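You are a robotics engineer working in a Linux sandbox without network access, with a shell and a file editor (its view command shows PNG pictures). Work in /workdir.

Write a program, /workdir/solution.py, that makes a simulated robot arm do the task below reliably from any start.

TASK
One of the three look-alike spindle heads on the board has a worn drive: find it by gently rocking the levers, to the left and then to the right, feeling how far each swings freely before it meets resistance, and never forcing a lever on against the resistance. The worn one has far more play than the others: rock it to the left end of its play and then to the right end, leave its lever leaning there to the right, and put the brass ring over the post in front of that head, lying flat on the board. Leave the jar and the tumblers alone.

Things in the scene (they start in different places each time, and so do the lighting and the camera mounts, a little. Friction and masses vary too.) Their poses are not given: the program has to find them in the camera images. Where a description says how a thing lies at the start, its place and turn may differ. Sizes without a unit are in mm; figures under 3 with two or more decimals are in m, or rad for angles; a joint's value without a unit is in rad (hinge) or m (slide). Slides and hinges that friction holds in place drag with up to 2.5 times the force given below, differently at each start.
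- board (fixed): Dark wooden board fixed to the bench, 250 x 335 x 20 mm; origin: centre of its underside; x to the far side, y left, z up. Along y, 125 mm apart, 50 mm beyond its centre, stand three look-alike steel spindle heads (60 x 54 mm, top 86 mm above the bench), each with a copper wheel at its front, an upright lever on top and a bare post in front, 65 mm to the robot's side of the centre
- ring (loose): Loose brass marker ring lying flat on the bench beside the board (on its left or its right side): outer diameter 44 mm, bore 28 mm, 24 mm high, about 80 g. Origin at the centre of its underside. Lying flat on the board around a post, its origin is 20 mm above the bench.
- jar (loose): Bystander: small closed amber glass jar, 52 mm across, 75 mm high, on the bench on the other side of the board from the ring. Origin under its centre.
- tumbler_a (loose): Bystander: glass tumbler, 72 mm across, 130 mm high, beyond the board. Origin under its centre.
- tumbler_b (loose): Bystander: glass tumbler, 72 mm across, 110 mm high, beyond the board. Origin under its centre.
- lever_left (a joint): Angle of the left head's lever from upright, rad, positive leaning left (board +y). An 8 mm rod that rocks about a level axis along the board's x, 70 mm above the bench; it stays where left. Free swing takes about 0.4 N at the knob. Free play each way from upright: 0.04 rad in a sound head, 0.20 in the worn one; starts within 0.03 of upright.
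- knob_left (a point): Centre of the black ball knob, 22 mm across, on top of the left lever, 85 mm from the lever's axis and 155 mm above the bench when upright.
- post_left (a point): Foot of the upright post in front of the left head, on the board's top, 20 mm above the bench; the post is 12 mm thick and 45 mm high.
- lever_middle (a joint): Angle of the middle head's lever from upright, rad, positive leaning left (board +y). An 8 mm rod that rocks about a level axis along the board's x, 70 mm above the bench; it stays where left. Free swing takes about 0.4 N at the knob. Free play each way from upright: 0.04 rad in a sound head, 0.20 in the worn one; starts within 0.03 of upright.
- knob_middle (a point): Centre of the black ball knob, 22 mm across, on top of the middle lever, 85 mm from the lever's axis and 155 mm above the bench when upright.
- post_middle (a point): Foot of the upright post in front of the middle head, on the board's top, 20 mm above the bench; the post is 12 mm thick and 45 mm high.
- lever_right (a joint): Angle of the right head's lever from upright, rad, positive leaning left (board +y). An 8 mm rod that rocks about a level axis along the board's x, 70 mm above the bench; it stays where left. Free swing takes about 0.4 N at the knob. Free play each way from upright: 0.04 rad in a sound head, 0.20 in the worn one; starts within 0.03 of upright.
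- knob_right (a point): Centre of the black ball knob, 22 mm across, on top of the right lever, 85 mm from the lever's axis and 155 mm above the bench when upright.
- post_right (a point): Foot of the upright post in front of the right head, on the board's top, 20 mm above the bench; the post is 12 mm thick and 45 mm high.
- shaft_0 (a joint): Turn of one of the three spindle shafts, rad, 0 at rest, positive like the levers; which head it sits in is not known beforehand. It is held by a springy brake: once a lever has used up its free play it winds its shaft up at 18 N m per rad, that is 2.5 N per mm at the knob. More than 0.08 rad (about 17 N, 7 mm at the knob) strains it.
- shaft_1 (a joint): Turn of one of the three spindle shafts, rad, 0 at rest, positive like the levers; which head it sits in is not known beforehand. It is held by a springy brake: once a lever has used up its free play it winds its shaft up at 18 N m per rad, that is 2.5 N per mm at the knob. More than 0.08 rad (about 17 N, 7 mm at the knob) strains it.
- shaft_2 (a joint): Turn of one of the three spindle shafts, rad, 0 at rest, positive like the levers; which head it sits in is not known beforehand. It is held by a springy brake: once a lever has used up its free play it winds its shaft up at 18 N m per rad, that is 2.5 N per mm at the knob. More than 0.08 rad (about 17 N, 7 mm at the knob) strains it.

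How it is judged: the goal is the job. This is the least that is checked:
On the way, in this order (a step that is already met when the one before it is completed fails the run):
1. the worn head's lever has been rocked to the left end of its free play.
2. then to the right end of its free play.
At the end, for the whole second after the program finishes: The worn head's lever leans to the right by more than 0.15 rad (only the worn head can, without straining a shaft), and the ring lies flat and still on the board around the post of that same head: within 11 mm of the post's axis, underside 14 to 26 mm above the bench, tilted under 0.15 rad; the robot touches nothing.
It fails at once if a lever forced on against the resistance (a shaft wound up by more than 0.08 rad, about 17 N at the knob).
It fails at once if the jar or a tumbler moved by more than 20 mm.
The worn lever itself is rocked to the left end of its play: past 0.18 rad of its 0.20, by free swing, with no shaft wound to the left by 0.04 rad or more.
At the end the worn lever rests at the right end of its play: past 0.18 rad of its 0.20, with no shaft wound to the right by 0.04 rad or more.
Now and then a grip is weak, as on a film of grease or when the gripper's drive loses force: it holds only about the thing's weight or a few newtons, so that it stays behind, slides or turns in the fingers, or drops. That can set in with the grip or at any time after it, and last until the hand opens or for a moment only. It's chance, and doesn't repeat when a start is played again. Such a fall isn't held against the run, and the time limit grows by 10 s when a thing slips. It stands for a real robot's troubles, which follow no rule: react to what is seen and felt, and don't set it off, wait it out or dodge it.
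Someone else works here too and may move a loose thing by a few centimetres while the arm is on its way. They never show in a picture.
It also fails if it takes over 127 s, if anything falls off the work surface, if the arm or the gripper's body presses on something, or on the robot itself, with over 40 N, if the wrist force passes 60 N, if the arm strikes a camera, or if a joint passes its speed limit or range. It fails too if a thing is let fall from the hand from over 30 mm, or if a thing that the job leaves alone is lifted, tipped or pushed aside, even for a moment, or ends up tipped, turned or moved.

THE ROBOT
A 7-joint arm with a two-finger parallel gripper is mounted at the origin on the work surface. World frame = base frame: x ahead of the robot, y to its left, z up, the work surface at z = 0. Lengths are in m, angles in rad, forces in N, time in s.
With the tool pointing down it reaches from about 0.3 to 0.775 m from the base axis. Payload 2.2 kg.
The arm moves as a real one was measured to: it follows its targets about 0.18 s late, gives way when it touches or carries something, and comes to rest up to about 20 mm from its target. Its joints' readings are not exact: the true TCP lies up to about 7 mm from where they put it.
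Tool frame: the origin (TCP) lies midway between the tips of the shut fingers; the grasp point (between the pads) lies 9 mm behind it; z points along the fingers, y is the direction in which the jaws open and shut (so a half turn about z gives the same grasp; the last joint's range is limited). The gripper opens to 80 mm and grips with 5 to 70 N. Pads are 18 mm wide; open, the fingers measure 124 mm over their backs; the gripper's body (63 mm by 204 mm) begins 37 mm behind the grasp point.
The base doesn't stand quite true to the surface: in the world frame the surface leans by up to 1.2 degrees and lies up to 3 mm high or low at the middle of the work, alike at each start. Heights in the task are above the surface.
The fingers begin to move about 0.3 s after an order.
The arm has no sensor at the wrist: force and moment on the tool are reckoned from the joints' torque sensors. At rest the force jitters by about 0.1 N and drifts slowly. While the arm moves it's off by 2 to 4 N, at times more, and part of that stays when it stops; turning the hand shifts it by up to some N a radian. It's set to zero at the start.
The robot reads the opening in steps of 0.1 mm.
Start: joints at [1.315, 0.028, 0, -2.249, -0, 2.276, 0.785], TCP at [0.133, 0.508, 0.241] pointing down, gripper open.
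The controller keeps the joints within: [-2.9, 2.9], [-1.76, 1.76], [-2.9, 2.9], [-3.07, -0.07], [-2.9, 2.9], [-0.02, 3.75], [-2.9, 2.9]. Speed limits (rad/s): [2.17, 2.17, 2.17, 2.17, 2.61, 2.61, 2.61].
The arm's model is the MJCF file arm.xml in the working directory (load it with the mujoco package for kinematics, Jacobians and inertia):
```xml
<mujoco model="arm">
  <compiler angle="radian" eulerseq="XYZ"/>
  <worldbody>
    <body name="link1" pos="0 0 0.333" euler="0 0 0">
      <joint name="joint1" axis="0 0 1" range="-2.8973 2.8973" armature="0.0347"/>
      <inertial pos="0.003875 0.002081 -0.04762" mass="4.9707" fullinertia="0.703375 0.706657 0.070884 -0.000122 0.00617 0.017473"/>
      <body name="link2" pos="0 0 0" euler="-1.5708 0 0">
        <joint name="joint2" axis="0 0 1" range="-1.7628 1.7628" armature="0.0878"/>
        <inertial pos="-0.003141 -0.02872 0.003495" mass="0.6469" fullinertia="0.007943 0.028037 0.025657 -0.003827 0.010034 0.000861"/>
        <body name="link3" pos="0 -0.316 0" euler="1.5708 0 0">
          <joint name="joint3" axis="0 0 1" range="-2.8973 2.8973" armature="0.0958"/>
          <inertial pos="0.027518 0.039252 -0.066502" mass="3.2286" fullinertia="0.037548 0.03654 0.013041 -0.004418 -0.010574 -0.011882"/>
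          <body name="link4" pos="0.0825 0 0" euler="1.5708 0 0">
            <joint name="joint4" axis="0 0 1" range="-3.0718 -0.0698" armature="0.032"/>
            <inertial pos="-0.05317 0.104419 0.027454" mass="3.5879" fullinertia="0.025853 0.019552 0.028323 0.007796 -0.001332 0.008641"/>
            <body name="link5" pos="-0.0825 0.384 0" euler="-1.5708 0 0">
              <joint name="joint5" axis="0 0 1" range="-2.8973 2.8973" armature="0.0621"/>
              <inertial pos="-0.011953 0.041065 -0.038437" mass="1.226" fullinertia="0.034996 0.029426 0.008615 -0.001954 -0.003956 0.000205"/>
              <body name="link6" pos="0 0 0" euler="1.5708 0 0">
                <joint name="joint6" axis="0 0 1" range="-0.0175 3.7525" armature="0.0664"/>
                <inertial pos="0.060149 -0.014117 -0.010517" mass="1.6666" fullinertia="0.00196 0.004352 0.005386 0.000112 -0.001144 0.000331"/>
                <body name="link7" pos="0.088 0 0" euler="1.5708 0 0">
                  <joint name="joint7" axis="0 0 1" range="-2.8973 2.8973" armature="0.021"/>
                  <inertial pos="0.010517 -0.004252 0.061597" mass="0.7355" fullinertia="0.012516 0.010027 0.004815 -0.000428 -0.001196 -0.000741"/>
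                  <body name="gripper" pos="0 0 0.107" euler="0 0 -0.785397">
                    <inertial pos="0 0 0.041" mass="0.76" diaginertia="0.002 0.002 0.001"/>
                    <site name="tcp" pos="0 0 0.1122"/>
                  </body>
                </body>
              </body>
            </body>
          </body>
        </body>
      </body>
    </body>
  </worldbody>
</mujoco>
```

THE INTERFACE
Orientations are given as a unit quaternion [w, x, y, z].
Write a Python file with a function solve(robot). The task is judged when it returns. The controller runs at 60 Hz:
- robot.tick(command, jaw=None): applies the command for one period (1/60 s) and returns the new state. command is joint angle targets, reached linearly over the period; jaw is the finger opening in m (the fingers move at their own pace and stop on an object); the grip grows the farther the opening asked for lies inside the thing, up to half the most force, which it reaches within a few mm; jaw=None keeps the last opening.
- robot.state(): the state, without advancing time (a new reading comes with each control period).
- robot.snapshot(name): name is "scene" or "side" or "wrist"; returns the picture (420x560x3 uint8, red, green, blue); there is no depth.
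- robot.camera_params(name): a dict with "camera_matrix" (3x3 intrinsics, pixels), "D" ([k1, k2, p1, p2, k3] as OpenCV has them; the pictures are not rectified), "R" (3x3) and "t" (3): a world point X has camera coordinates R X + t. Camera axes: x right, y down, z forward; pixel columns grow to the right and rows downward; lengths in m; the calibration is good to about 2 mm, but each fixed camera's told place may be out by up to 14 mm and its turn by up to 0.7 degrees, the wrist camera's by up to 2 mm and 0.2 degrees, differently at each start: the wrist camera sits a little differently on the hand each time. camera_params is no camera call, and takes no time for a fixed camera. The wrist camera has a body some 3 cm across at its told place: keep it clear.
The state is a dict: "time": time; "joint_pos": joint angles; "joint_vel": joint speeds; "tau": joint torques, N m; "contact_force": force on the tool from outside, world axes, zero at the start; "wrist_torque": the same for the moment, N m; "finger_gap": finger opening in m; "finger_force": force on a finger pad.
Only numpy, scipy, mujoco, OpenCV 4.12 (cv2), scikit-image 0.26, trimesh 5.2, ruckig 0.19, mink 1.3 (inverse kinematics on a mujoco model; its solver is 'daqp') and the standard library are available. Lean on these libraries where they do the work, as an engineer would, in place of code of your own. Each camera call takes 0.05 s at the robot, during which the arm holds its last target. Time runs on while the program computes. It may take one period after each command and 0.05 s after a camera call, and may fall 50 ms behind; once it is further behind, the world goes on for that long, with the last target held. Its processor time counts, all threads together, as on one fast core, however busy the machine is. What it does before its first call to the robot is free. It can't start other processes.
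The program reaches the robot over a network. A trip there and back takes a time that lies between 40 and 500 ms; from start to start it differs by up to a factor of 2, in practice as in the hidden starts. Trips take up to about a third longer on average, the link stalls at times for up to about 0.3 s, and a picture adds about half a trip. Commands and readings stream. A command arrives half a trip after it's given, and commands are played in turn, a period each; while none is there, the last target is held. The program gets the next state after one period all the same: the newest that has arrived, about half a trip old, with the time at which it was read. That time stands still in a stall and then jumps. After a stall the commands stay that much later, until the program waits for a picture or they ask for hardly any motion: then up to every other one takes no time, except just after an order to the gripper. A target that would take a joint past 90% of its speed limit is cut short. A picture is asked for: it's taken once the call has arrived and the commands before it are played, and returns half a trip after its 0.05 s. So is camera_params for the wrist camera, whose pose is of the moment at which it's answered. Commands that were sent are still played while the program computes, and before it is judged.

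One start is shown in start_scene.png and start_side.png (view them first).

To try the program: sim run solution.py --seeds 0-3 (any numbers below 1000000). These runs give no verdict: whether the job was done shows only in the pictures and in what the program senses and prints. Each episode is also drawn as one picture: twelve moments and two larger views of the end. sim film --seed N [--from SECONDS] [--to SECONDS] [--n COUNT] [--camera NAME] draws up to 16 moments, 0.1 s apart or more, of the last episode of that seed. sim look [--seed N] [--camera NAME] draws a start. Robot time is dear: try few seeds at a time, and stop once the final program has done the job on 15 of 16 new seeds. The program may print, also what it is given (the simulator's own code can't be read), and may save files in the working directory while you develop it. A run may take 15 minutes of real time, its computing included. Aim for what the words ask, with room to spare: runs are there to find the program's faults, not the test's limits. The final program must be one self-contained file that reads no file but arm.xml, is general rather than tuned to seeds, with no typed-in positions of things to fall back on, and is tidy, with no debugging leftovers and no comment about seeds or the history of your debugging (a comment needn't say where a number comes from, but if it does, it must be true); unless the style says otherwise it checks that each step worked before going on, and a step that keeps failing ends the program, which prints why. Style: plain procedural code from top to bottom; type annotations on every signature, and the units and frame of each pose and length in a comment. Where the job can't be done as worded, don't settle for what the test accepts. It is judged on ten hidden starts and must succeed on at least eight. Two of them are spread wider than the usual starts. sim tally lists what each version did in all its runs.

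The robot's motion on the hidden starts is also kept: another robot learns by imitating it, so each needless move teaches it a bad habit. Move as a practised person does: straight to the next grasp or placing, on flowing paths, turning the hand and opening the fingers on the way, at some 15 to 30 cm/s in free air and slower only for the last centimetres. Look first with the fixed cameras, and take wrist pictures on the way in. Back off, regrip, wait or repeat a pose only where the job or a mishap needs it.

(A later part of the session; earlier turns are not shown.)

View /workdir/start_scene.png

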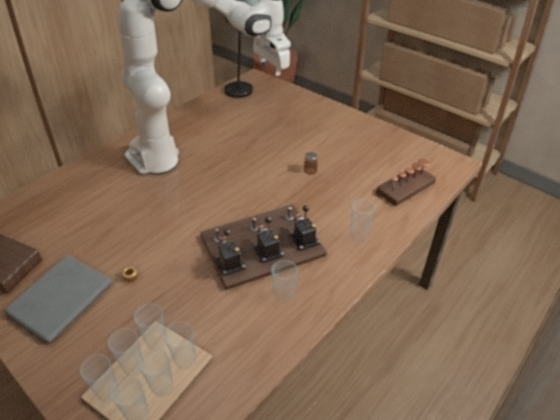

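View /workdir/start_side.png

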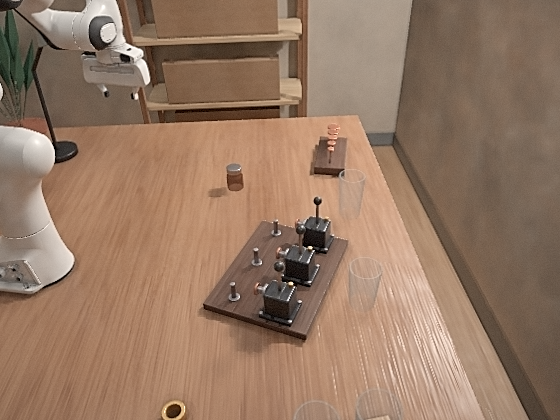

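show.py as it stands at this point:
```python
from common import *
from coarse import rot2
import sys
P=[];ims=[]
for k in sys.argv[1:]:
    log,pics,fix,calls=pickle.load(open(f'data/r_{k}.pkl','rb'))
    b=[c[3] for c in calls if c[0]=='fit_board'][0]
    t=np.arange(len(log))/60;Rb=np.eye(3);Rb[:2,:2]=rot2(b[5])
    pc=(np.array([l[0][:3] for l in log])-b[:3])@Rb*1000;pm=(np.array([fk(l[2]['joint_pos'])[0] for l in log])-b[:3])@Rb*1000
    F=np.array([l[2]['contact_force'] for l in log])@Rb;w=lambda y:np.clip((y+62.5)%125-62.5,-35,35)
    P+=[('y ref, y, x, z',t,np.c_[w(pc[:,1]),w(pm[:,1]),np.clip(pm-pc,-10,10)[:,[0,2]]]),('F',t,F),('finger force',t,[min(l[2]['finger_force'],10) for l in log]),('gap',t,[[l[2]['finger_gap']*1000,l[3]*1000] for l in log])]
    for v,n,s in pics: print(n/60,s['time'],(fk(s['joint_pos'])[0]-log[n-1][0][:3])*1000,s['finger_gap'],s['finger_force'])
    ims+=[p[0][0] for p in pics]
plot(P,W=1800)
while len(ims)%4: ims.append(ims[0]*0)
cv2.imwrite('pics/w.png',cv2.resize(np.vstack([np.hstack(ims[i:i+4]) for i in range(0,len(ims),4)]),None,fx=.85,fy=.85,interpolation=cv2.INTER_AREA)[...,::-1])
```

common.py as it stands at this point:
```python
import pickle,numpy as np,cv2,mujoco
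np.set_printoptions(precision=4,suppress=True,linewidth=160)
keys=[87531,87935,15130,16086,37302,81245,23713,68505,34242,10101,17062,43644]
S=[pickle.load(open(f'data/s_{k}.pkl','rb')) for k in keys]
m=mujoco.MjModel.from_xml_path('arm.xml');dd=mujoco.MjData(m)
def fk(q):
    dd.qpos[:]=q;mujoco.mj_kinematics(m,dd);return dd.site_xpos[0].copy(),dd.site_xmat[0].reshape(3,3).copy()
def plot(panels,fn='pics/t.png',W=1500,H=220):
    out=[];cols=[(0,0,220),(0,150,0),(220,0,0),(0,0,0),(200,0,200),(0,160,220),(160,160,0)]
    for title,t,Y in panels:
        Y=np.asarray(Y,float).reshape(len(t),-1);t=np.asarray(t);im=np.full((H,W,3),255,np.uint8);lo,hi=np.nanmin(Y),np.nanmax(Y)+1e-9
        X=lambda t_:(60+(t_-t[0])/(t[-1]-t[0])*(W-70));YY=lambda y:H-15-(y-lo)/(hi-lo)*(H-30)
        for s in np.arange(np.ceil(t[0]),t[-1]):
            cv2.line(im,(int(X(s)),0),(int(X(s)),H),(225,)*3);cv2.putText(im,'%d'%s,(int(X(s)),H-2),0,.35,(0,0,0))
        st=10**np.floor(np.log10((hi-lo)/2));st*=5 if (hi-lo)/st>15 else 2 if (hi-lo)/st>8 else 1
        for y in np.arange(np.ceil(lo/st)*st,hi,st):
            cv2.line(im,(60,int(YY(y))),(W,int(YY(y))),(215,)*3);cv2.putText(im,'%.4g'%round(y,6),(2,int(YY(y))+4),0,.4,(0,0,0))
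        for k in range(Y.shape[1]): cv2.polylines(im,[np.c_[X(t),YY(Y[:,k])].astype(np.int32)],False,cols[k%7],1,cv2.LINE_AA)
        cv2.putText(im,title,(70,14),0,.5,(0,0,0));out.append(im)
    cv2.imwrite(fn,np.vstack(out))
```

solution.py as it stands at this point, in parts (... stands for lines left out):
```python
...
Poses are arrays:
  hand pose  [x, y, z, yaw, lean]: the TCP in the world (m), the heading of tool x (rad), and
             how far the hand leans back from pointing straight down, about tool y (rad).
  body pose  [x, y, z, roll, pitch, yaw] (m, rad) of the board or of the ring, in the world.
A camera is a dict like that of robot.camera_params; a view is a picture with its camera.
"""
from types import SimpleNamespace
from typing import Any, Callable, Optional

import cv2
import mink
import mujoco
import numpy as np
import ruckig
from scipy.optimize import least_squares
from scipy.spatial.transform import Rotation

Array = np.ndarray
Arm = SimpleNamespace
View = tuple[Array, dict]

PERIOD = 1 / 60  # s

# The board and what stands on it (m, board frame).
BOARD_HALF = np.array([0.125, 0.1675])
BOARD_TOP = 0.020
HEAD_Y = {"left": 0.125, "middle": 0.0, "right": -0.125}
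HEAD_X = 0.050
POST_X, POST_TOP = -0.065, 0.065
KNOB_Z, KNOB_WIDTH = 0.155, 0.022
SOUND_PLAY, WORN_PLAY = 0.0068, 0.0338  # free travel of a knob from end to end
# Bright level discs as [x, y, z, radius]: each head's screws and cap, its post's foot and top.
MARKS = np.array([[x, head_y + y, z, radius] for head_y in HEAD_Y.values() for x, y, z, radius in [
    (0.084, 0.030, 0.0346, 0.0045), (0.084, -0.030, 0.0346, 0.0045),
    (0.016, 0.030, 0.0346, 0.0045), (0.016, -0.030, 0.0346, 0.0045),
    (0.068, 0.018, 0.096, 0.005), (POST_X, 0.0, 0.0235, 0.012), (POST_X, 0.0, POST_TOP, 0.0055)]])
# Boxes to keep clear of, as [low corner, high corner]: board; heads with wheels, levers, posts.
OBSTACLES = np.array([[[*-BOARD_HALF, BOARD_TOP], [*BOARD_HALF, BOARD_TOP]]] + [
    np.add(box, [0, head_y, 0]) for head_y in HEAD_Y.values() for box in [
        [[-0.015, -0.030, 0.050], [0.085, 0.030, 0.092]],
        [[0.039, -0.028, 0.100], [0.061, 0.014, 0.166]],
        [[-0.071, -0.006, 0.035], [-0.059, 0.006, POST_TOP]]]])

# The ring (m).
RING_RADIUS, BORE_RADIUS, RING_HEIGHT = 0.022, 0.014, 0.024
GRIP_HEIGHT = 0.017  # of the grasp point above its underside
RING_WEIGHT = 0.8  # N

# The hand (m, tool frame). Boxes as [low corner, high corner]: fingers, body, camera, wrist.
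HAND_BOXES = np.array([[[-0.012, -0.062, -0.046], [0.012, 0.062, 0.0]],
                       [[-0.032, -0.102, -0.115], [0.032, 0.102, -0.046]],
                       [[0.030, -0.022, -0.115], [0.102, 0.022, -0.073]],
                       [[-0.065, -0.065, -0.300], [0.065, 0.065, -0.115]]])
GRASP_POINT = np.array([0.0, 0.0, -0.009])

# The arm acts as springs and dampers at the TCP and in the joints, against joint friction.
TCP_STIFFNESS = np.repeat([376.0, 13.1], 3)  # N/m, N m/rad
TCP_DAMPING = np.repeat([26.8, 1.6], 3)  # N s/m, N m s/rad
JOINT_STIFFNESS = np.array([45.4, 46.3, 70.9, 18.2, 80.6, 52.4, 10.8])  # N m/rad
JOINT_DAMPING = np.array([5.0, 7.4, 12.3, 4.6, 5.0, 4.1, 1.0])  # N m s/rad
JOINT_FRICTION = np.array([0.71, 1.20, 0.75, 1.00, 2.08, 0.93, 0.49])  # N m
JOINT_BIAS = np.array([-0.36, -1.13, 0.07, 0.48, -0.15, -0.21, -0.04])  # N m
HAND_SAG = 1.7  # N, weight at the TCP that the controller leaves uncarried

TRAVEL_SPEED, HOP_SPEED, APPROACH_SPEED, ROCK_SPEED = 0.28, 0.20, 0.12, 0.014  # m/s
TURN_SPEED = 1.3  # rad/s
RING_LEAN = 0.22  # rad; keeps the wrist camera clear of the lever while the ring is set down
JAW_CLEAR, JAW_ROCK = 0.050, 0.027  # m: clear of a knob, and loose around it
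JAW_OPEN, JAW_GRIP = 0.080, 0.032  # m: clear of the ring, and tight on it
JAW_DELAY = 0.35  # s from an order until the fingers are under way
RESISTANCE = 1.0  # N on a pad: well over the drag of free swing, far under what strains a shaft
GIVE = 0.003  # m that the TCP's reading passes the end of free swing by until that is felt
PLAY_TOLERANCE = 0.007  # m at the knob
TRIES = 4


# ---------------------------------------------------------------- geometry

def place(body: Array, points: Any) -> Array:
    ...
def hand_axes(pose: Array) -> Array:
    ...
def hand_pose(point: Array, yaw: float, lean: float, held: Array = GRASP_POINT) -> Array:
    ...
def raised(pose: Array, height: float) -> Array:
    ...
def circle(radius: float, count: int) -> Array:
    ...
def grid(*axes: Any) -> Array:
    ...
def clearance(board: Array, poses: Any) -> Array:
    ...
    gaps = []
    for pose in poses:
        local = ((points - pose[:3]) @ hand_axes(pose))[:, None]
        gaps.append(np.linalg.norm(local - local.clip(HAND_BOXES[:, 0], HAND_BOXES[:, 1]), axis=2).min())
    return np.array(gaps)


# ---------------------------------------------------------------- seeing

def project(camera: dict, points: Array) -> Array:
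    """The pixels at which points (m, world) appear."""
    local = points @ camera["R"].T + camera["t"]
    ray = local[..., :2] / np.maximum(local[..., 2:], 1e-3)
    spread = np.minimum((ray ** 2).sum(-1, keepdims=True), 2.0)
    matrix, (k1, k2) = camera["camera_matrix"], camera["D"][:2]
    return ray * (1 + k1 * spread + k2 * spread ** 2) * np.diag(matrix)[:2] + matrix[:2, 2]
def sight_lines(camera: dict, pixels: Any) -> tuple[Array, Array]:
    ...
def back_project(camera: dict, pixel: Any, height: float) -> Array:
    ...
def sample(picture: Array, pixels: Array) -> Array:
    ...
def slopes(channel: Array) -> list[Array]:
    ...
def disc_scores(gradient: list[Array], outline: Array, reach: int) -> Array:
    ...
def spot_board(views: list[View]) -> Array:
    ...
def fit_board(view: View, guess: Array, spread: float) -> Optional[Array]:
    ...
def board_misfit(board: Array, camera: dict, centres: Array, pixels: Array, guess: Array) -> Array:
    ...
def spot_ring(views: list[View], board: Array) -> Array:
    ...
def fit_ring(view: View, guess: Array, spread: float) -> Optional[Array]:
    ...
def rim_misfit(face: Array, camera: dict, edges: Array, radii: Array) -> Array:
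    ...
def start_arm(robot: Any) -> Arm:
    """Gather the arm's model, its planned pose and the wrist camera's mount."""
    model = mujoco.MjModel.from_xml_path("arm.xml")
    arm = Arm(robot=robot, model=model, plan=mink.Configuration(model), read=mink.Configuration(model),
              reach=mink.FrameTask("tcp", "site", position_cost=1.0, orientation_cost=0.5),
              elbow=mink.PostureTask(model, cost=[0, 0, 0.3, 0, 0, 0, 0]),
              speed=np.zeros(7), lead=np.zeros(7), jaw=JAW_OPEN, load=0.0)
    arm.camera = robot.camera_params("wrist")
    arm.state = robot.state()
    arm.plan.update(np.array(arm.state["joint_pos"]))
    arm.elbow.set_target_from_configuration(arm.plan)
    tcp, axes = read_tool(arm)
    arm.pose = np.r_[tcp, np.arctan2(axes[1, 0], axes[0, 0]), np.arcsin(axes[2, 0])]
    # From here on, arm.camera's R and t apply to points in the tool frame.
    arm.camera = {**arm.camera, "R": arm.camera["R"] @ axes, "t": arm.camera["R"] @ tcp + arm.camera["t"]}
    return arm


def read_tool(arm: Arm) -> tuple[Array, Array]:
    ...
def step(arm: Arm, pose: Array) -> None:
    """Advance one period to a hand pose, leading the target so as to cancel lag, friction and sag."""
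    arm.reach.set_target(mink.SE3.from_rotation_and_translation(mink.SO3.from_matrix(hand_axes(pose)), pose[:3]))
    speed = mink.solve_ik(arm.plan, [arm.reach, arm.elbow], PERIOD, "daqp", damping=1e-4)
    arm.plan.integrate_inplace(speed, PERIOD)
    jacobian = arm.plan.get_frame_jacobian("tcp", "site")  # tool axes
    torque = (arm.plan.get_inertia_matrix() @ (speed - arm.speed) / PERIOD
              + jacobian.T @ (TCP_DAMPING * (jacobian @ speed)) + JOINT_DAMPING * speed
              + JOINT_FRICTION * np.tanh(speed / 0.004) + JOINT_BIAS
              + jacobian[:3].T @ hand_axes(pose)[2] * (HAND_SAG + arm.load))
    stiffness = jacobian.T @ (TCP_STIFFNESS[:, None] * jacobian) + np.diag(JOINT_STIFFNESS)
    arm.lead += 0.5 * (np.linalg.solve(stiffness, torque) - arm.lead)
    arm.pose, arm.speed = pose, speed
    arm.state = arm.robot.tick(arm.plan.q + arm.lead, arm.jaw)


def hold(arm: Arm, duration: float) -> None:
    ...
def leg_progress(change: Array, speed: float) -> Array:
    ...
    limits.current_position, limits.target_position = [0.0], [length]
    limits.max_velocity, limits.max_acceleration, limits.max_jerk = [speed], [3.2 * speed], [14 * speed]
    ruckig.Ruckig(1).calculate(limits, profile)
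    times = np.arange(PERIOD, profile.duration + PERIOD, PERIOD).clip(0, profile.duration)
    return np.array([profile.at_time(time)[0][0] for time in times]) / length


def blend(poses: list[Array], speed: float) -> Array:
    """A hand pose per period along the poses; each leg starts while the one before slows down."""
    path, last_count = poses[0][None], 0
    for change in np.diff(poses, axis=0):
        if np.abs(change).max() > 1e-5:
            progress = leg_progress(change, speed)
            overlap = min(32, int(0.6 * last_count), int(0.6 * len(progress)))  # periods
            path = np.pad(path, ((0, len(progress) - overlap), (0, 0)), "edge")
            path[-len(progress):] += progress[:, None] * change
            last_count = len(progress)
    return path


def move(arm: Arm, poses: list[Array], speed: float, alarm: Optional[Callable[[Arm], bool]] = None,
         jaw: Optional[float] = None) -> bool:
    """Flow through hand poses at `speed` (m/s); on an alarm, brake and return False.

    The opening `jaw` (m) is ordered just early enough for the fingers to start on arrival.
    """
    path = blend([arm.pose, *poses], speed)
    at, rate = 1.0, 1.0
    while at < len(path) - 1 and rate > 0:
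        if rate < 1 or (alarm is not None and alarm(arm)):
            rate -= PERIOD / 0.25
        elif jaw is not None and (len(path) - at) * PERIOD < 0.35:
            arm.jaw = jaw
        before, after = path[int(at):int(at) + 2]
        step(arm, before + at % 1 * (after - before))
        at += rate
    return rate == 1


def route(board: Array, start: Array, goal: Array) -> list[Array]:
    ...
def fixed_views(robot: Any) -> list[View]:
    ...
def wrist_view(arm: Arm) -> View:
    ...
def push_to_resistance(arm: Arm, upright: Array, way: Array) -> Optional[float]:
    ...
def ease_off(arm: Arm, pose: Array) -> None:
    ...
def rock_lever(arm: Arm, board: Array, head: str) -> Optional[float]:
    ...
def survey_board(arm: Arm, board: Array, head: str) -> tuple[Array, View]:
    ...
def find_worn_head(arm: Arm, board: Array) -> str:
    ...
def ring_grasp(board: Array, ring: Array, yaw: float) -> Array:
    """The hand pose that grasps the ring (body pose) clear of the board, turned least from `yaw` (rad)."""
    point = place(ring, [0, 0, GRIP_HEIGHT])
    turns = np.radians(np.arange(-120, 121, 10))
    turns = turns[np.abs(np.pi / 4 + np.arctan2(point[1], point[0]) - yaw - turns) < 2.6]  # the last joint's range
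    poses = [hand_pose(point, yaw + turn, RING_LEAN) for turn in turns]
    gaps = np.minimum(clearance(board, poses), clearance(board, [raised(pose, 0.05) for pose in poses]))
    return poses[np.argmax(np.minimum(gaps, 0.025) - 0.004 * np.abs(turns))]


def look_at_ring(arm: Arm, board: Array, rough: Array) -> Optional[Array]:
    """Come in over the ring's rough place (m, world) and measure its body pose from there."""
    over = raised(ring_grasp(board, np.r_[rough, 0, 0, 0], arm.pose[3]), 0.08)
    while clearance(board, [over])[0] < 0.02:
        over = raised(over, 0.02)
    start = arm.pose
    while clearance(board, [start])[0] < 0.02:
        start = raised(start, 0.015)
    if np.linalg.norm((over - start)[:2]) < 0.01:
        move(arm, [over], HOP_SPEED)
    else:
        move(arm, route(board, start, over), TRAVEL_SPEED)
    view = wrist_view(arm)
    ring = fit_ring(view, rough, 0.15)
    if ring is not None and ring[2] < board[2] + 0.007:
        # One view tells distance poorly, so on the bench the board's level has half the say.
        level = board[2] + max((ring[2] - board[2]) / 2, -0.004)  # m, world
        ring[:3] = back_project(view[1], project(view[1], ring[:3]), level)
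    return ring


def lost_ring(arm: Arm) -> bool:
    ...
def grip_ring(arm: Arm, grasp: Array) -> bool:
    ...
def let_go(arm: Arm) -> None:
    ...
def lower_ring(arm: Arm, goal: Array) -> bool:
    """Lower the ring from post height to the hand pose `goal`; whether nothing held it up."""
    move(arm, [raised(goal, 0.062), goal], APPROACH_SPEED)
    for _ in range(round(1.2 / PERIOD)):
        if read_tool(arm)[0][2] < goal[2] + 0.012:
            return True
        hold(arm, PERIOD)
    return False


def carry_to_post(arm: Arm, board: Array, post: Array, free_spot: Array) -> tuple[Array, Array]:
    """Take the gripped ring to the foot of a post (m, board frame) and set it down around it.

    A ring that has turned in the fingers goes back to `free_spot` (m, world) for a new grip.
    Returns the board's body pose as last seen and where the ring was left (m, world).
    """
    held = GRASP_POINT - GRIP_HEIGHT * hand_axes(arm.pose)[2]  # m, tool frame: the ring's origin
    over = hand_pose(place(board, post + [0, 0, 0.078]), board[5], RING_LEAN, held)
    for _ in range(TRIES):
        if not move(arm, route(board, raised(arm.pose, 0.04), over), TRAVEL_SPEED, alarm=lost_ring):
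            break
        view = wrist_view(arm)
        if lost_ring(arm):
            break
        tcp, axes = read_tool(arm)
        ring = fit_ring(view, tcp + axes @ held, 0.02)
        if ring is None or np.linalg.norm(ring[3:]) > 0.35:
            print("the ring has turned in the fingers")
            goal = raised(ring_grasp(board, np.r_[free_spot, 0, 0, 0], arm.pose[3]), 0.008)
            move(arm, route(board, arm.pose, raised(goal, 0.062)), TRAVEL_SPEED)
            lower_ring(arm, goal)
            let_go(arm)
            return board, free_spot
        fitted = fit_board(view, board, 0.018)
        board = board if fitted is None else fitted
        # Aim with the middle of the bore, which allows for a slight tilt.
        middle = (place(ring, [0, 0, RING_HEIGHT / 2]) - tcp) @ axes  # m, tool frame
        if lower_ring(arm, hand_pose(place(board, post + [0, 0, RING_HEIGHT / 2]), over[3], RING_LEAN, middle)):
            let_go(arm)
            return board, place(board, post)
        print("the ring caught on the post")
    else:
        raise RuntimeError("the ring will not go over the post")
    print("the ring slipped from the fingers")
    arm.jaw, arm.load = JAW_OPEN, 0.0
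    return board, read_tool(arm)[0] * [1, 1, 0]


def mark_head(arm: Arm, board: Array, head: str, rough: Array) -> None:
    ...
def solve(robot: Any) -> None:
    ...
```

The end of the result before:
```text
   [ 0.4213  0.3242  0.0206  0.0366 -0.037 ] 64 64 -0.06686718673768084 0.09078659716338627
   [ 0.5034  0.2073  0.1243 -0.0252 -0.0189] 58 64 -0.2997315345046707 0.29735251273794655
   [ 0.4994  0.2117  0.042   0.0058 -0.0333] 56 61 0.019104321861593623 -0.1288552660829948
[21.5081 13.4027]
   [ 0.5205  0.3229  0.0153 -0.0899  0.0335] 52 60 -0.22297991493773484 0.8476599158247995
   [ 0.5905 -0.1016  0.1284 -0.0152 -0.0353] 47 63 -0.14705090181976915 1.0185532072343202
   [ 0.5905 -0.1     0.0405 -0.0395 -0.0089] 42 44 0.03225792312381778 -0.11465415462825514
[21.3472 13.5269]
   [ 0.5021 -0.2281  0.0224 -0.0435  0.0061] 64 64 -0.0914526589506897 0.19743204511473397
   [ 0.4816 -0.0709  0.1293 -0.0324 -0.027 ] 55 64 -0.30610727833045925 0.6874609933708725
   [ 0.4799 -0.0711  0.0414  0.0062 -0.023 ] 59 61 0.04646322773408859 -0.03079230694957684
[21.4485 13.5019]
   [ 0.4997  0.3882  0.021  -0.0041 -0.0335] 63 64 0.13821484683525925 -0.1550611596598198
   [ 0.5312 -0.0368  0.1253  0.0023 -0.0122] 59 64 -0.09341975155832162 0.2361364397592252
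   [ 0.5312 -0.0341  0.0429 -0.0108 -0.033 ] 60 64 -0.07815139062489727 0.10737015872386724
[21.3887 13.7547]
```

```bash
cd /workdir; python - <<'E'
s=open('solution.py').read()
def R(a,b):
    global s
    assert s.count(a)==1,a
    s=s.replace(a,b)
R("RING_RADIUS, BORE_RADIUS, RING_HEIGHT = 0.022, 0.014, 0.024\n","RING_RADIUS, BORE_RADIUS = 0.0215, 0.0138  # means over its facets\nRING_HEIGHT = 0.024\n")
R("""[[[-0.012, -0.062, -0.046], [0.012, 0.062, 0.0]],
""","""[[[-0.012, -0.062, -0.046], [0.012, -0.020, 0.0]],
                       [[-0.012, 0.020, -0.046], [0.012, 0.062, 0.0]],
""")
R("""board; heads with wheels, levers, posts.
OBSTACLES = np.array([[[*-BOARD_HALF, BOARD_TOP], [*BOARD_HALF, BOARD_TOP]]] + [
    np.add(box, [0, head_y, 0]) for head_y in HEAD_Y.values() for box in [
""","""the board's edges; heads, levers, posts.
OBSTACLES = np.array(
    [np.c_[BOARD_HALF * edge, [BOARD_TOP] * 2] for side in (-1, 1)
     for edge in ([[side, -1], [side, 1]], [[-1, side], [1, side]])]
    + [np.add(box, [0, head_y, 0]) for head_y in HEAD_Y.values() for box in [
""")
R("RESISTANCE = 1.0  # N on a pad:","RESISTANCE = 0.85  # N of finger force:")
R("GIVE = 0.003 ","GIVE = 0.0026 ")
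open('solution.py','w').write(s)
E
python insp.py 87531 87935 15130 16086; cat solution.py rec.txt > dev.py; sim run dev.py --seeds 6-11
```

```text
87531 head 0.125 angle -0.224 plateau 0.47 peak 2.12 boardfits [True, True] board z 2.8 ring z [-0.0, 102.2, 21.6] minclear 6.1
87935 head -0.125 angle -0.218 plateau 0.29 peak 2.24 boardfits [True, True] board z 2.5 ring z [-4.8, 106.9, 20.0] minclear 2.8
15130 head -0.125 angle -0.212 plateau 0.34 peak 2.44 boardfits [True, True] board z 2.8 ring z [2.2, 107.6, 21.6] minclear 0.0
16086 head 0.0 angle -0.227 plateau 0.41 peak 2.67 boardfits [True, True] board z 3.3 ring z [0.9, 103.3, 22.6] minclear 5.4
seed 6: ran (38.6 s, 0.27 s of it while the program computed)
  peaks (forces smoothed over 0.04 s; joint_speed as a share of its limit): {'wrist_N': 6.21, 'joint_speed': 0.46}
  printed:
    left lever: 6.4 mm of free play
    middle lever: 5.9 mm of free play
    right lever: 33.7 mm of free play
    the ring lies around the right post, 1.0 mm off its axis
    done at 35.05
    key 23713
seed 7: ran (36.57 s, 0.26 s of it while the program computed)
  peaks (forces smoothed over 0.04 s; joint_speed as a share of its limit): {'wrist_N': 5.3, 'joint_speed': 0.56}
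  printed:
    left lever: 6.3 mm of free play
    middle lever: 33.5 mm of free play
    the ring lies around the middle post, 2.5 mm off its axis
    done at 32.8417
    key 68505
seed 8: ran (45.47 s, 0.34 s of it while the program computed)
  peaks (forces smoothed over 0.04 s; joint_speed as a share of its limit): {'wrist_N': 7.28, 'joint_speed': 0.75}; upsets: ['ring was moved 16 mm at 26.7 s']
  printed:
    left lever: 6.2 mm of free play
    middle lever: 6.9 mm of free play
    right lever: 33.1 mm of free play
    the ring slipped from the fingers
    the ring lies around the right post, 1.4 mm off its axis
    done at 41.8167
    key 34242
seed 9: ran (35.28 s, 0.33 s of it while the program computed)
  peaks (forces smoothed over 0.04 s; joint_speed as a share of its limit): {'wrist_N': 6.47, 'joint_speed': 0.56}; upsets: ['ring was moved 22 mm at 21.9 s']
  printed:
    left lever: 6.3 mm of free play
    middle lever: 33.4 mm of free play
    the ring lies around the middle post, 1.3 mm off its axis
    done at 31.5167
    key 10101
seed 10: ran (39.24 s, 0.33 s of it while the program computed)
  peaks (forces smoothed over 0.04 s; joint_speed as a share of its limit): {'wrist_N': 6.5, 'joint_speed': 0.52}
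  printed:
    left lever: 6.7 mm of free play
    middle lever: 6.9 mm of free play
    right lever: 33.9 mm of free play
    the ring lies around the right post, 1.6 mm off its axis
    done at 35.7
    key 17062
seed 11: ran (33.44 s, 0.28 s of it while the program computed)
  peaks (forces smoothed over 0.04 s; joint_speed as a share of its limit): {'wrist_N': 7.95, 'joint_speed': 0.47}
  printed:
    left lever: 33.7 mm of free play
    the ring slipped from the fingers
    the ring lies around the left post, 1.6 mm off its axis
    done at 29.8417
    key 43644
seed 6 drawn, picture: /workdir/pics/film_27_6.png
seed 7 drawn, picture: /workdir/pics/film_27_7.png
seed 8 drawn, picture: /workdir/pics/film_27_8.png
seed 9 drawn, picture: /workdir/pics/film_27_9.png
seed 10 drawn, picture: /workdir/pics/film_27_10.png
seed 11 drawn, picture: /workdir/pics/film_27_11.png
6 run
```

```bash
cd /workdir; python show.py 34242 43644; cat > clr.py <<'E'
from common import *
import solution as s,sys
for k in sys.argv[1:]:
    log,pics,fix,calls=pickle.load(open(f'data/r_{k}.pkl','rb'));b=[c[3] for c in calls if c[0]=='fit_board' and c[3] is not None][-1]
    L=log[pics[1][1]-50:pics[-2][1]:3];out=[]
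    P=np.concatenate([s.grid(*[np.linspace(a,c,1+int(np.ceil((c-a)/.008))) for a,c in bx.T]).reshape(-1,3) for bx in s.OBSTACLES]);W=s.place(b,P)
    D=[]
    for l in L:
        p,R=fk(l[2]['joint_pos']);lo=((W-p)@R)[:,None];D.append(np.linalg.norm(lo-lo.clip(s.HAND_BOXES[:,0],s.HAND_BOXES[:,1]),axis=2))
    D=np.array(D)
    for j in range(5):
        t,i=np.unravel_index(D[...,j].argmin(),D.shape[:2]);out.append('%.0f@%.1f%s'%(D[t,i,j]*1e3,L[t][2]['time'],np.rint(P[i]*1e3).astype(int)))
    v=np.array([l[2]['joint_vel'] for l in log]);t,j=np.unravel_index(abs(v).argmax(),v.shape)
    print(k,*out,'vmax j%d %.2f @%.1f'%(j+1,v[t,j],log[t][2]['time']),'yaw %.2f'%(log[pics[1][1]+60][0][3]-b[5]))
E
python clr.py 87531 87935 15130 16086 23713 68505 34242 10101 17062 43644
```

View /workdir/pics/t.png

View /workdir/pics/w.png

```text
3.05 5.325 [ 2.3807  1.0099 -0.0418] 0.049996 0.0
24.566666666666666 27.7417 [-0.7788  0.2906 -1.5679] 0.08004 0.0
29.25 33.1083 [ 1.1734 -0.1526  0.2345] 0.08004 0.0
33.6 38.0417 [-0.6345  0.4676 -0.6562] 0.042804 34.956808125352836
36.583333333333336 41.8167 [1.5406 0.379  2.4691] 0.08004 0.0
38.0 43.9083 [3.1846 0.4976 0.9022] 0.08004 0.0
3.35 5.5333 [ 2.3313  0.8665 -0.1304] 0.049996 0.0
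13.816666666666666 16.8 [-0.5426 -0.1009 -1.8951] 0.08004 0.0
18.05 21.5917 [0.9714 1.531  0.2882] 0.08004 0.0
22.116666666666667 26.275 [ 1.7078 -0.989   0.5897] 0.042572 34.99260459153447
25.016666666666666 29.8417 [1.0105 0.2821 1.5644] 0.08004 0.0
26.433333333333334 31.9833 [ 2.7313 -0.6361 -0.819 ] 0.08004 0.0
87531 4@20.6[-70 168  20] 12@21.6[-71 119  50] 6@20.6[-71 131  65] 17@21.4[ 39 139 122] 60@20.6[-15 155  92] vmax j4 0.94 @23.7 yaw -0.01
87935 12@35.6[ -59 -119   65] 4@34.9[ -70 -168   20] 6@34.9[ -71 -131   65] 17@35.6[  39 -111  129] 62@34.9[ -15 -155   92] vmax j4 1.25 @38.0 yaw -0.01
15130 13@32.9[ -59 -119   65] 4@33.1[ -78 -168   20] 8@33.1[ -71 -119   65] 19@34.2[  39 -111  166] 62@33.1[-15 -95  92] vmax j7 1.59 @30.5 yaw 0.69
16086 12@32.0[-59   6  65] 14@30.8[-71  -6  35] 7@31.0[-71  -6  65] 17@31.9[ 39  14 129] 62@31.0[-15 -30  92] vmax j4 1.03 @34.3 yaw -0.00
23713 12@34.4[ -71 -119   65] 3@33.3[ -78 -168   20] 7@33.3[ -71 -131   65] 19@34.4[  39 -139  166] 62@33.3[ -15 -155   92] vmax j4 0.99 @36.4 yaw -0.01
68505 13@30.9[-59   6  65] 14@32.0[-71  -6  42] 9@30.9[-71  -6  65] 17@31.9[ 39  14 129] 62@31.9[ 39  14 159] vmax j4 1.20 @34.4 yaw -0.01
34242 12@41.0[ -71 -119   65] 4@39.8[ -78 -168   20] 8@40.6[ -71 -131   65] 19@41.1[  39 -139  159] 60@30.2[  -7 -155   92] vmax j7 1.95 @37.2 yaw 1.48
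10101 14@30.8[-59   6  65] 13@30.2[-71  -6  35] 9@29.5[-71  -6  65] 15@30.5[ 39  14 129] 61@30.6[ 39  14 166] vmax j7 -1.27 @27.0 yaw -0.19
17062 11@34.9[ -71 -119   65] 3@33.8[ -78 -168   20] 7@33.8[ -71 -131   65] 19@35.0[  39 -139  166] 62@33.8[ -15 -155   92] vmax j7 -1.36 @26.2 yaw 0.51
43644 6@28.0[-78 168  20] 12@29.1[-71 119  50] 7@28.0[-71 119  65] 15@29.2[ 39 139 159] 61@29.0[ 39 139 166] vmax j7 -1.23 @31.2 yaw -0.01
```

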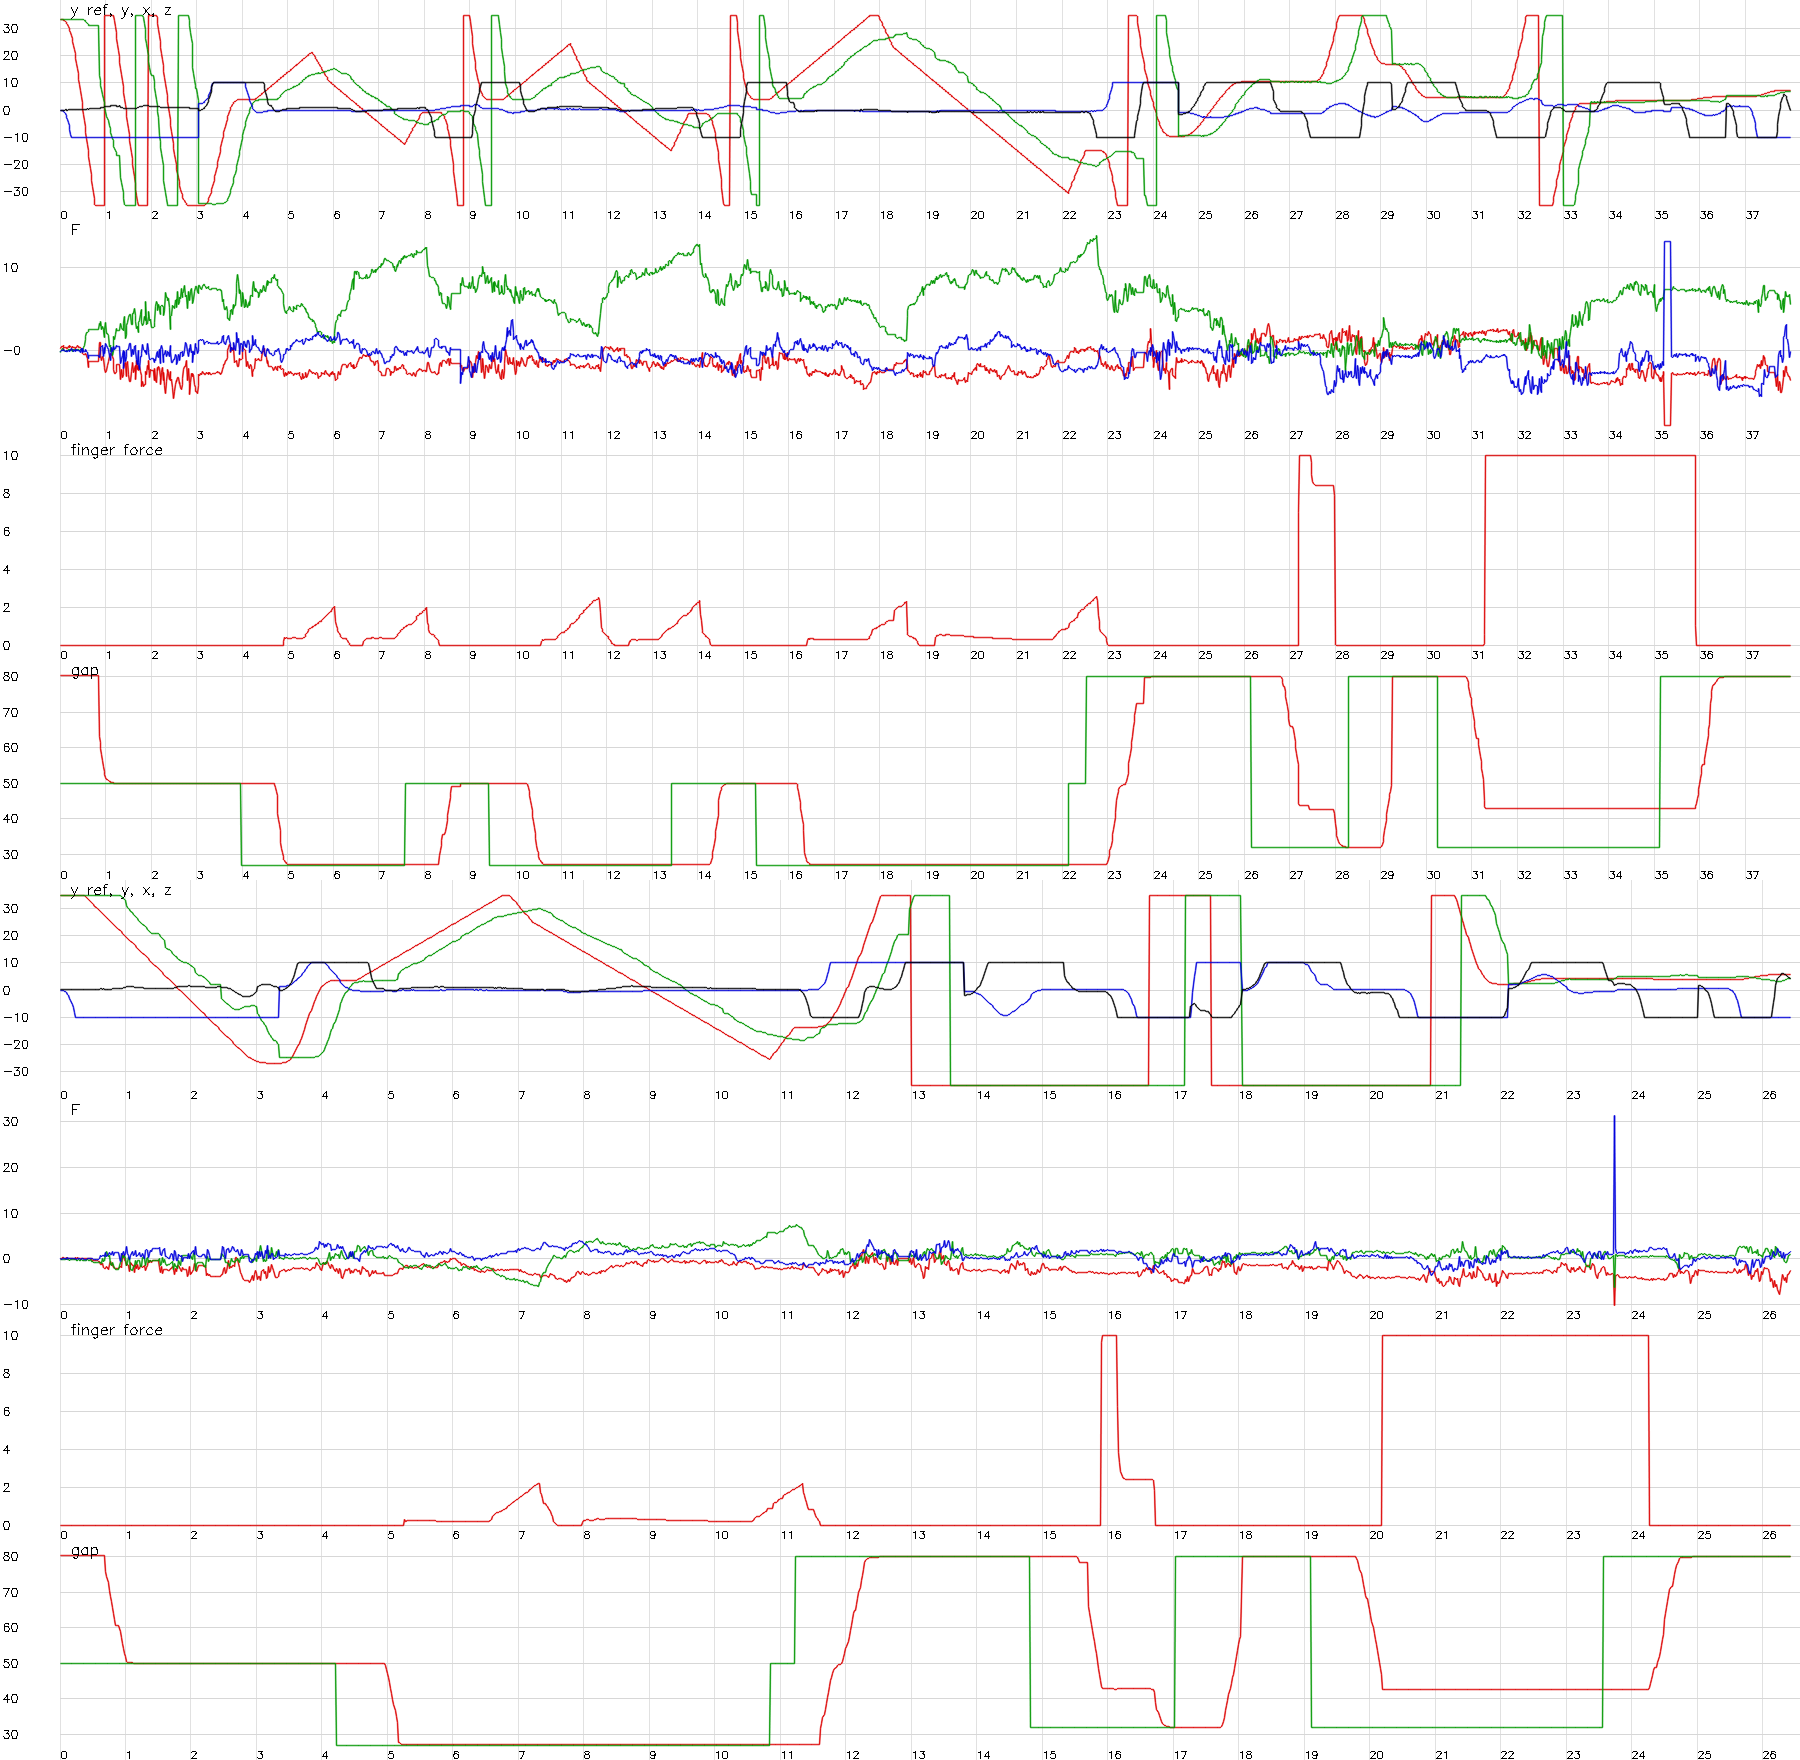

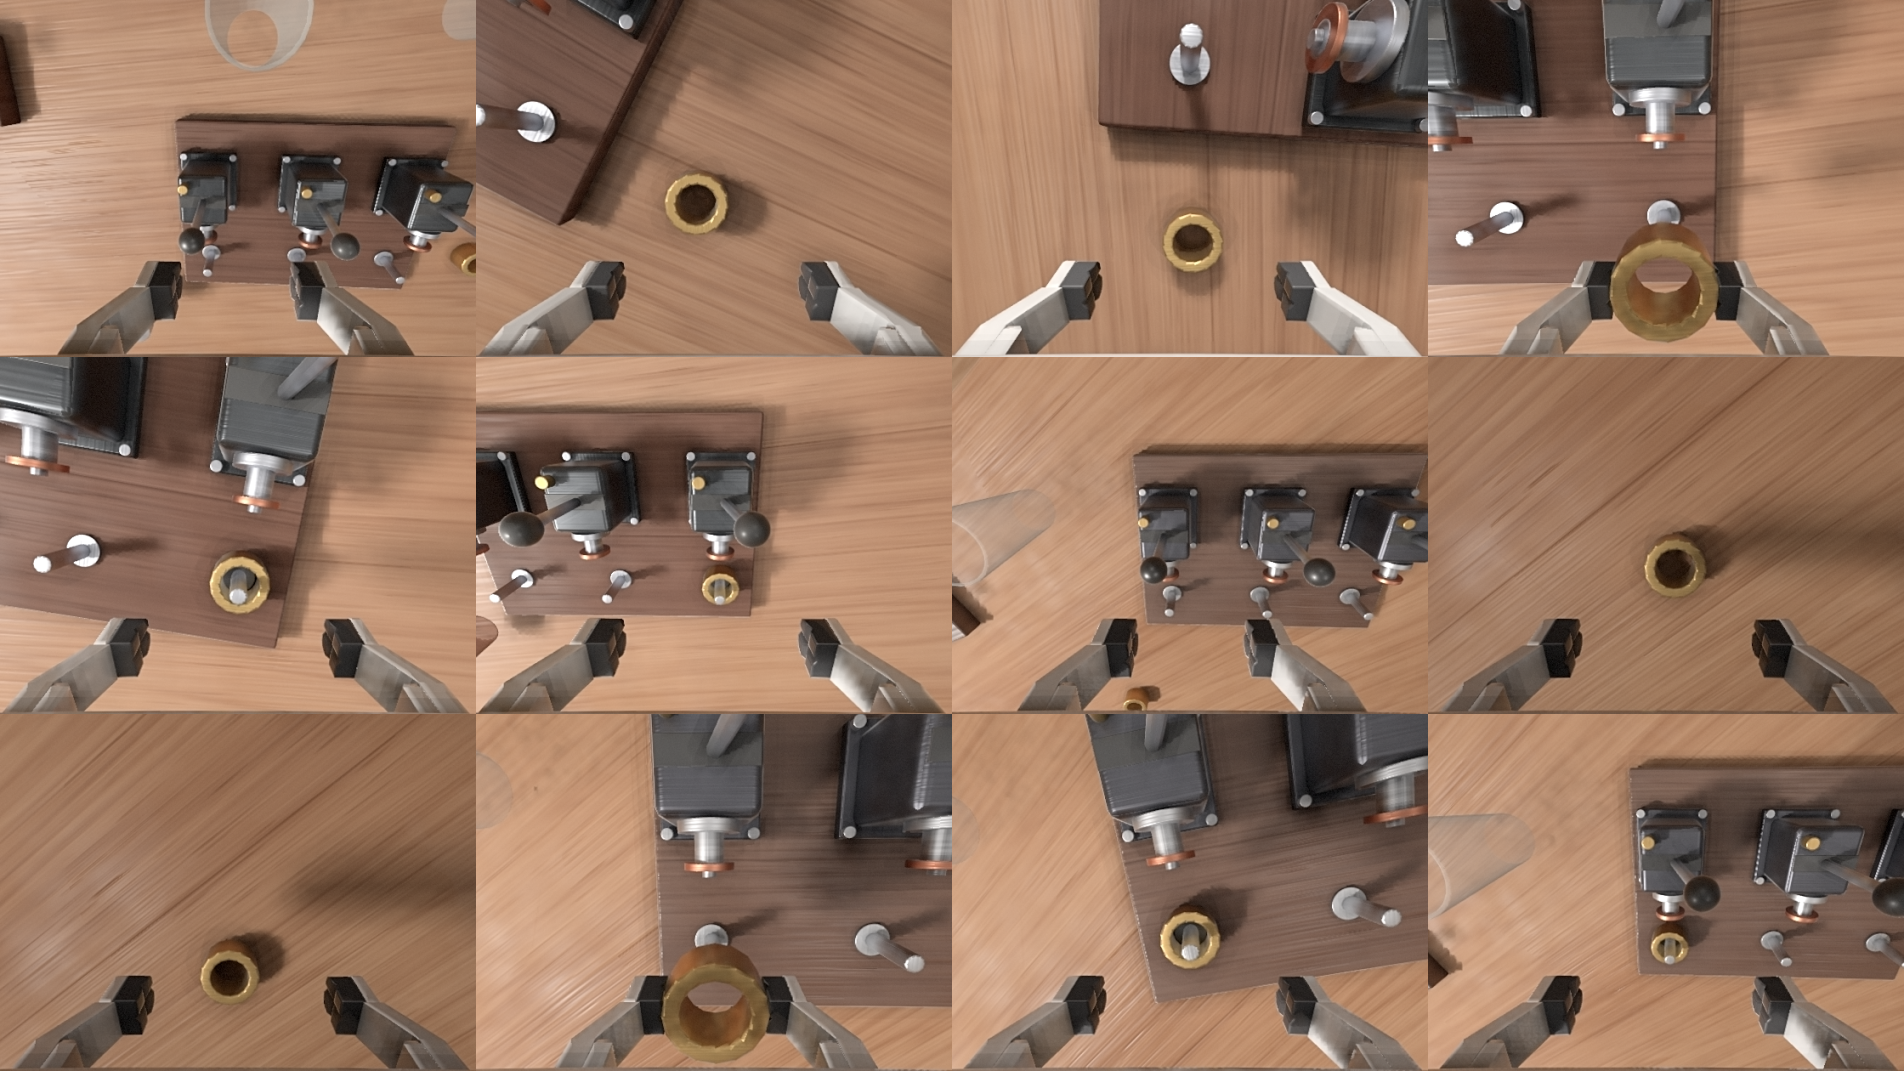

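```bash
cd /workdir; python - <<'E'
s=open('solution.py').read()
def R(a,b):
    global s
    assert s.count(a)==1,a
    s=s.replace(a,b)
R("TRAVEL_SPEED, HOP_SPEED, APPROACH_SPEED, ROCK_SPEED = 0.28, 0.20, 0.12, 0.014  # m/s\nTURN_SPEED = 1.3","TRAVEL_SPEED, HOP_SPEED, APPROACH_SPEED = 0.28, 0.20, 0.12  # m/s\nLANDING_SPEED, ROCK_SPEED = 0.025, 0.014  # m/s\nTURN_SPEED = 1.1")
R("def blend(poses: list[Array], speed: float)","def blend(poses: list[Array], speeds: Speeds)")
R("    for change in np.diff(poses, axis=0):","    for change, speed in zip(np.diff(poses, axis=0), np.broadcast_to(speeds, len(poses) - 1)):")
R("def move(arm: Arm, poses: list[Array], speed: float,","def move(arm: Arm, poses: list[Array], speeds: Speeds,")
R("Flow through hand poses at `speed` (m/s)","Flow through hand poses")
R("blend([arm.pose, *poses], speed)","blend([arm.pose, *poses], speeds)")
R("View = tuple[Array, dict]\n","View = tuple[Array, dict]\nSpeeds = Union[float, list[float]]  # m/s, for a whole path or for each of its legs\n")
R("Callable, Optional","Callable, Optional, Union")
R("np.minimum(gaps, 0.025) - 0.004 *","np.minimum(gaps, 0.022) - 0.006 *")
R("""    over = raised(ring_grasp(board, np.r_[rough, 0, 0, 0], arm.pose[3]), 0.08)
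    while clearance(board, [over])[0] < 0.02:
        over = raised(over, 0.02)
    start = arm.pose
    while clearance(board, [start])[0] < 0.02:
        start = raised(start, 0.015)
    if np.linalg.norm((over - start)[:2]) < 0.01:
        move(arm, [over], HOP_SPEED)
    else:
        move(arm, route(board, start, over), TRAVEL_SPEED)
""","""    if np.linalg.norm((arm.pose[:3] - rough)[:2]) < 0.02:
        move(arm, [lifted_clear(board, raised(arm.pose, rough[2] + 0.09 - arm.pose[2]))], HOP_SPEED)
    else:
        start = raised(arm.pose, max(rough[2] + 0.05 - arm.pose[2], 0))
        over = raised(ring_grasp(board, np.r_[rough, 0, 0, 0], arm.pose[3]), 0.08)
        move(arm, route(board, lifted_clear(board, start), lifted_clear(board, over)), TRAVEL_SPEED)
""")
R("""

# ---------------------------------------------------------------- seeing""","""

def lifted_clear(board: Array, pose: Array) -> Array:
    \"\"\"A hand pose, raised as far as it takes to stand free of the things on the board.\"\"\"
    while clearance(board, [pose])[0] < 0.022:
        pose = raised(pose, 0.01)
    return pose


# ---------------------------------------------------------------- seeing""")
R("""    move(arm, [raised(goal, 0.062), goal], APPROACH_SPEED)
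""","""    if not move(arm, [raised(goal, 0.062), raised(goal, 0.005), goal],
                [APPROACH_SPEED, APPROACH_SPEED, LANDING_SPEED], alarm=lost_ring):
        return False
""")
R("whether nothing held it up","whether it got down in the fingers")
R("""        if lower_ring(arm, hand_pose(place(board, post + [0, 0, RING_HEIGHT / 2]), over[3], RING_LEAN, middle)):
            let_go(arm)
            return board, place(board, post)
""","""        seat = place(board, post + [0, 0, RING_HEIGHT / 2 + 0.001])  # m, world
        if lower_ring(arm, hand_pose(seat, over[3], RING_LEAN, middle)):
            let_go(arm)
            return board, place(board, post)
        if lost_ring(arm):
            break
""")
R("    return board, read_tool(arm)[0] * [1, 1, 0]","    return board, np.r_[arm.last_touch[:2], board[2]]")
R("""arm.plan.q + arm.lead, arm.jaw)
""","""arm.plan.q + arm.lead, arm.jaw)
    if arm.state["finger_force"] > 0:
        arm.last_touch = read_tool(arm)[0]  # m, world
""")
R("jaw=JAW_OPEN, load=0.0)","jaw=JAW_OPEN, load=0.0, last_touch=None)")
open('solution.py','w').write(s)
E
cat > drop.txt <<'E'
INSPECT=False
_s2=step;D={'n':0,'p0':None}
def find_worn_head(arm,board):
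    rng=np.random.default_rng(int(board[0]*1e6));D['h']=list(HEAD_Y)[rng.integers(3)];D['post']=place(board,[POST_X,HEAD_Y[D['h']],0]);D['f']=rng.uniform(.3,.95);print(D['h'],D['f']);return D['h']
def step(arm,pose):
    j=arm.jaw
    if arm.load>0 and D['n']<12:
        d=np.linalg.norm(pose[:2]-D['post'][:2])
        if D['p0'] is None:D['p0']=d
        if d<D['f']*D['p0']: D['n']+=1;arm.jaw=.052
    _s2(arm,pose);arm.jaw=j
E
cat solution.py rec.txt drop.txt > dev_drop.py; sim run dev_drop.py --seeds 20-25
```

```text
seed 20: ran (23.62 s, 0.36 s of it while the program computed)
  peaks (forces smoothed over 0.04 s; joint_speed as a share of its limit): {'wrist_N': 2.21, 'joint_speed': 0.92}; upsets: ['ring was moved 26 mm at 6.6 s']
  printed:
    left 0.7703743206661378
    the ring slipped from the fingers
    the ring lies around the left post, 3.4 mm off its axis
    done at 22.075
    key 67308
seed 21: ran (25.1 s, 0.4 s of it while the program computed)
  peaks (forces smoothed over 0.04 s; joint_speed as a share of its limit): {'wrist_N': 4.45, 'joint_speed': 0.58}
  printed:
    right 0.7778968222398863
    the ring slipped from the fingers
    the ring lies around the right post, 2.7 mm off its axis
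    done at 23.55
    key 37967
seed 22: ran (15.4 s, 0.3 s of it while the program computed)
  peaks (forces smoothed over 0.04 s; joint_speed as a share of its limit): {'wrist_N': 1.43, 'joint_speed': 0.77}
  printed:
    middle 0.3592845692010916
    the ring slipped from the fingers
    stopped: the ring lies where the hand cannot get at it
    done at 13.9083
    key 78827
seed 23: ran (23.86 s, 0.4 s of it while the program computed)
  peaks (forces smoothed over 0.04 s; joint_speed as a share of its limit): {'wrist_N': 1.75, 'joint_speed': 0.38}; upsets: ['ring was moved 27 mm at 2.3 s']
  printed:
    right 0.5167975336131945
    the ring slipped from the fingers
    the ring lies around the right post, 1.5 mm off its axis
    done at 22.3
    key 90126
seed 24: ran (26.52 s, 0.4 s of it while the program computed)
  peaks (forces smoothed over 0.04 s; joint_speed as a share of its limit): {'wrist_N': 2.45, 'joint_speed': 0.91}; upsets: ['ring was moved 35 mm at 7.3 s']
  printed:
    left 0.6435845977404833
    the ring slipped from the fingers
    the ring lies around the left post, 1.2 mm off its axis
    done at 24.875
    key 2895
seed 25: ran (22.77 s, 0.38 s of it while the program computed)
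  peaks (forces smoothed over 0.04 s; joint_speed as a share of its limit): {'wrist_N': 1.67, 'joint_speed': 0.43}
  printed:
    right 0.6430612246458024
    the ring slipped from the fingers
    the ring lies around the right post, 2.0 mm off its axis
    done at 21.2833
    key 71189
seed 20 drawn, picture: /workdir/pics/film_33_20.png
seed 21 drawn, picture: /workdir/pics/film_33_21.png
seed 22 drawn, picture: /workdir/pics/film_33_22.png
seed 23 drawn, picture: /workdir/pics/film_33_23.png
seed 24 drawn, picture: /workdir/pics/film_33_24.png
seed 25 drawn, picture: /workdir/pics/film_33_25.png
6 run
```

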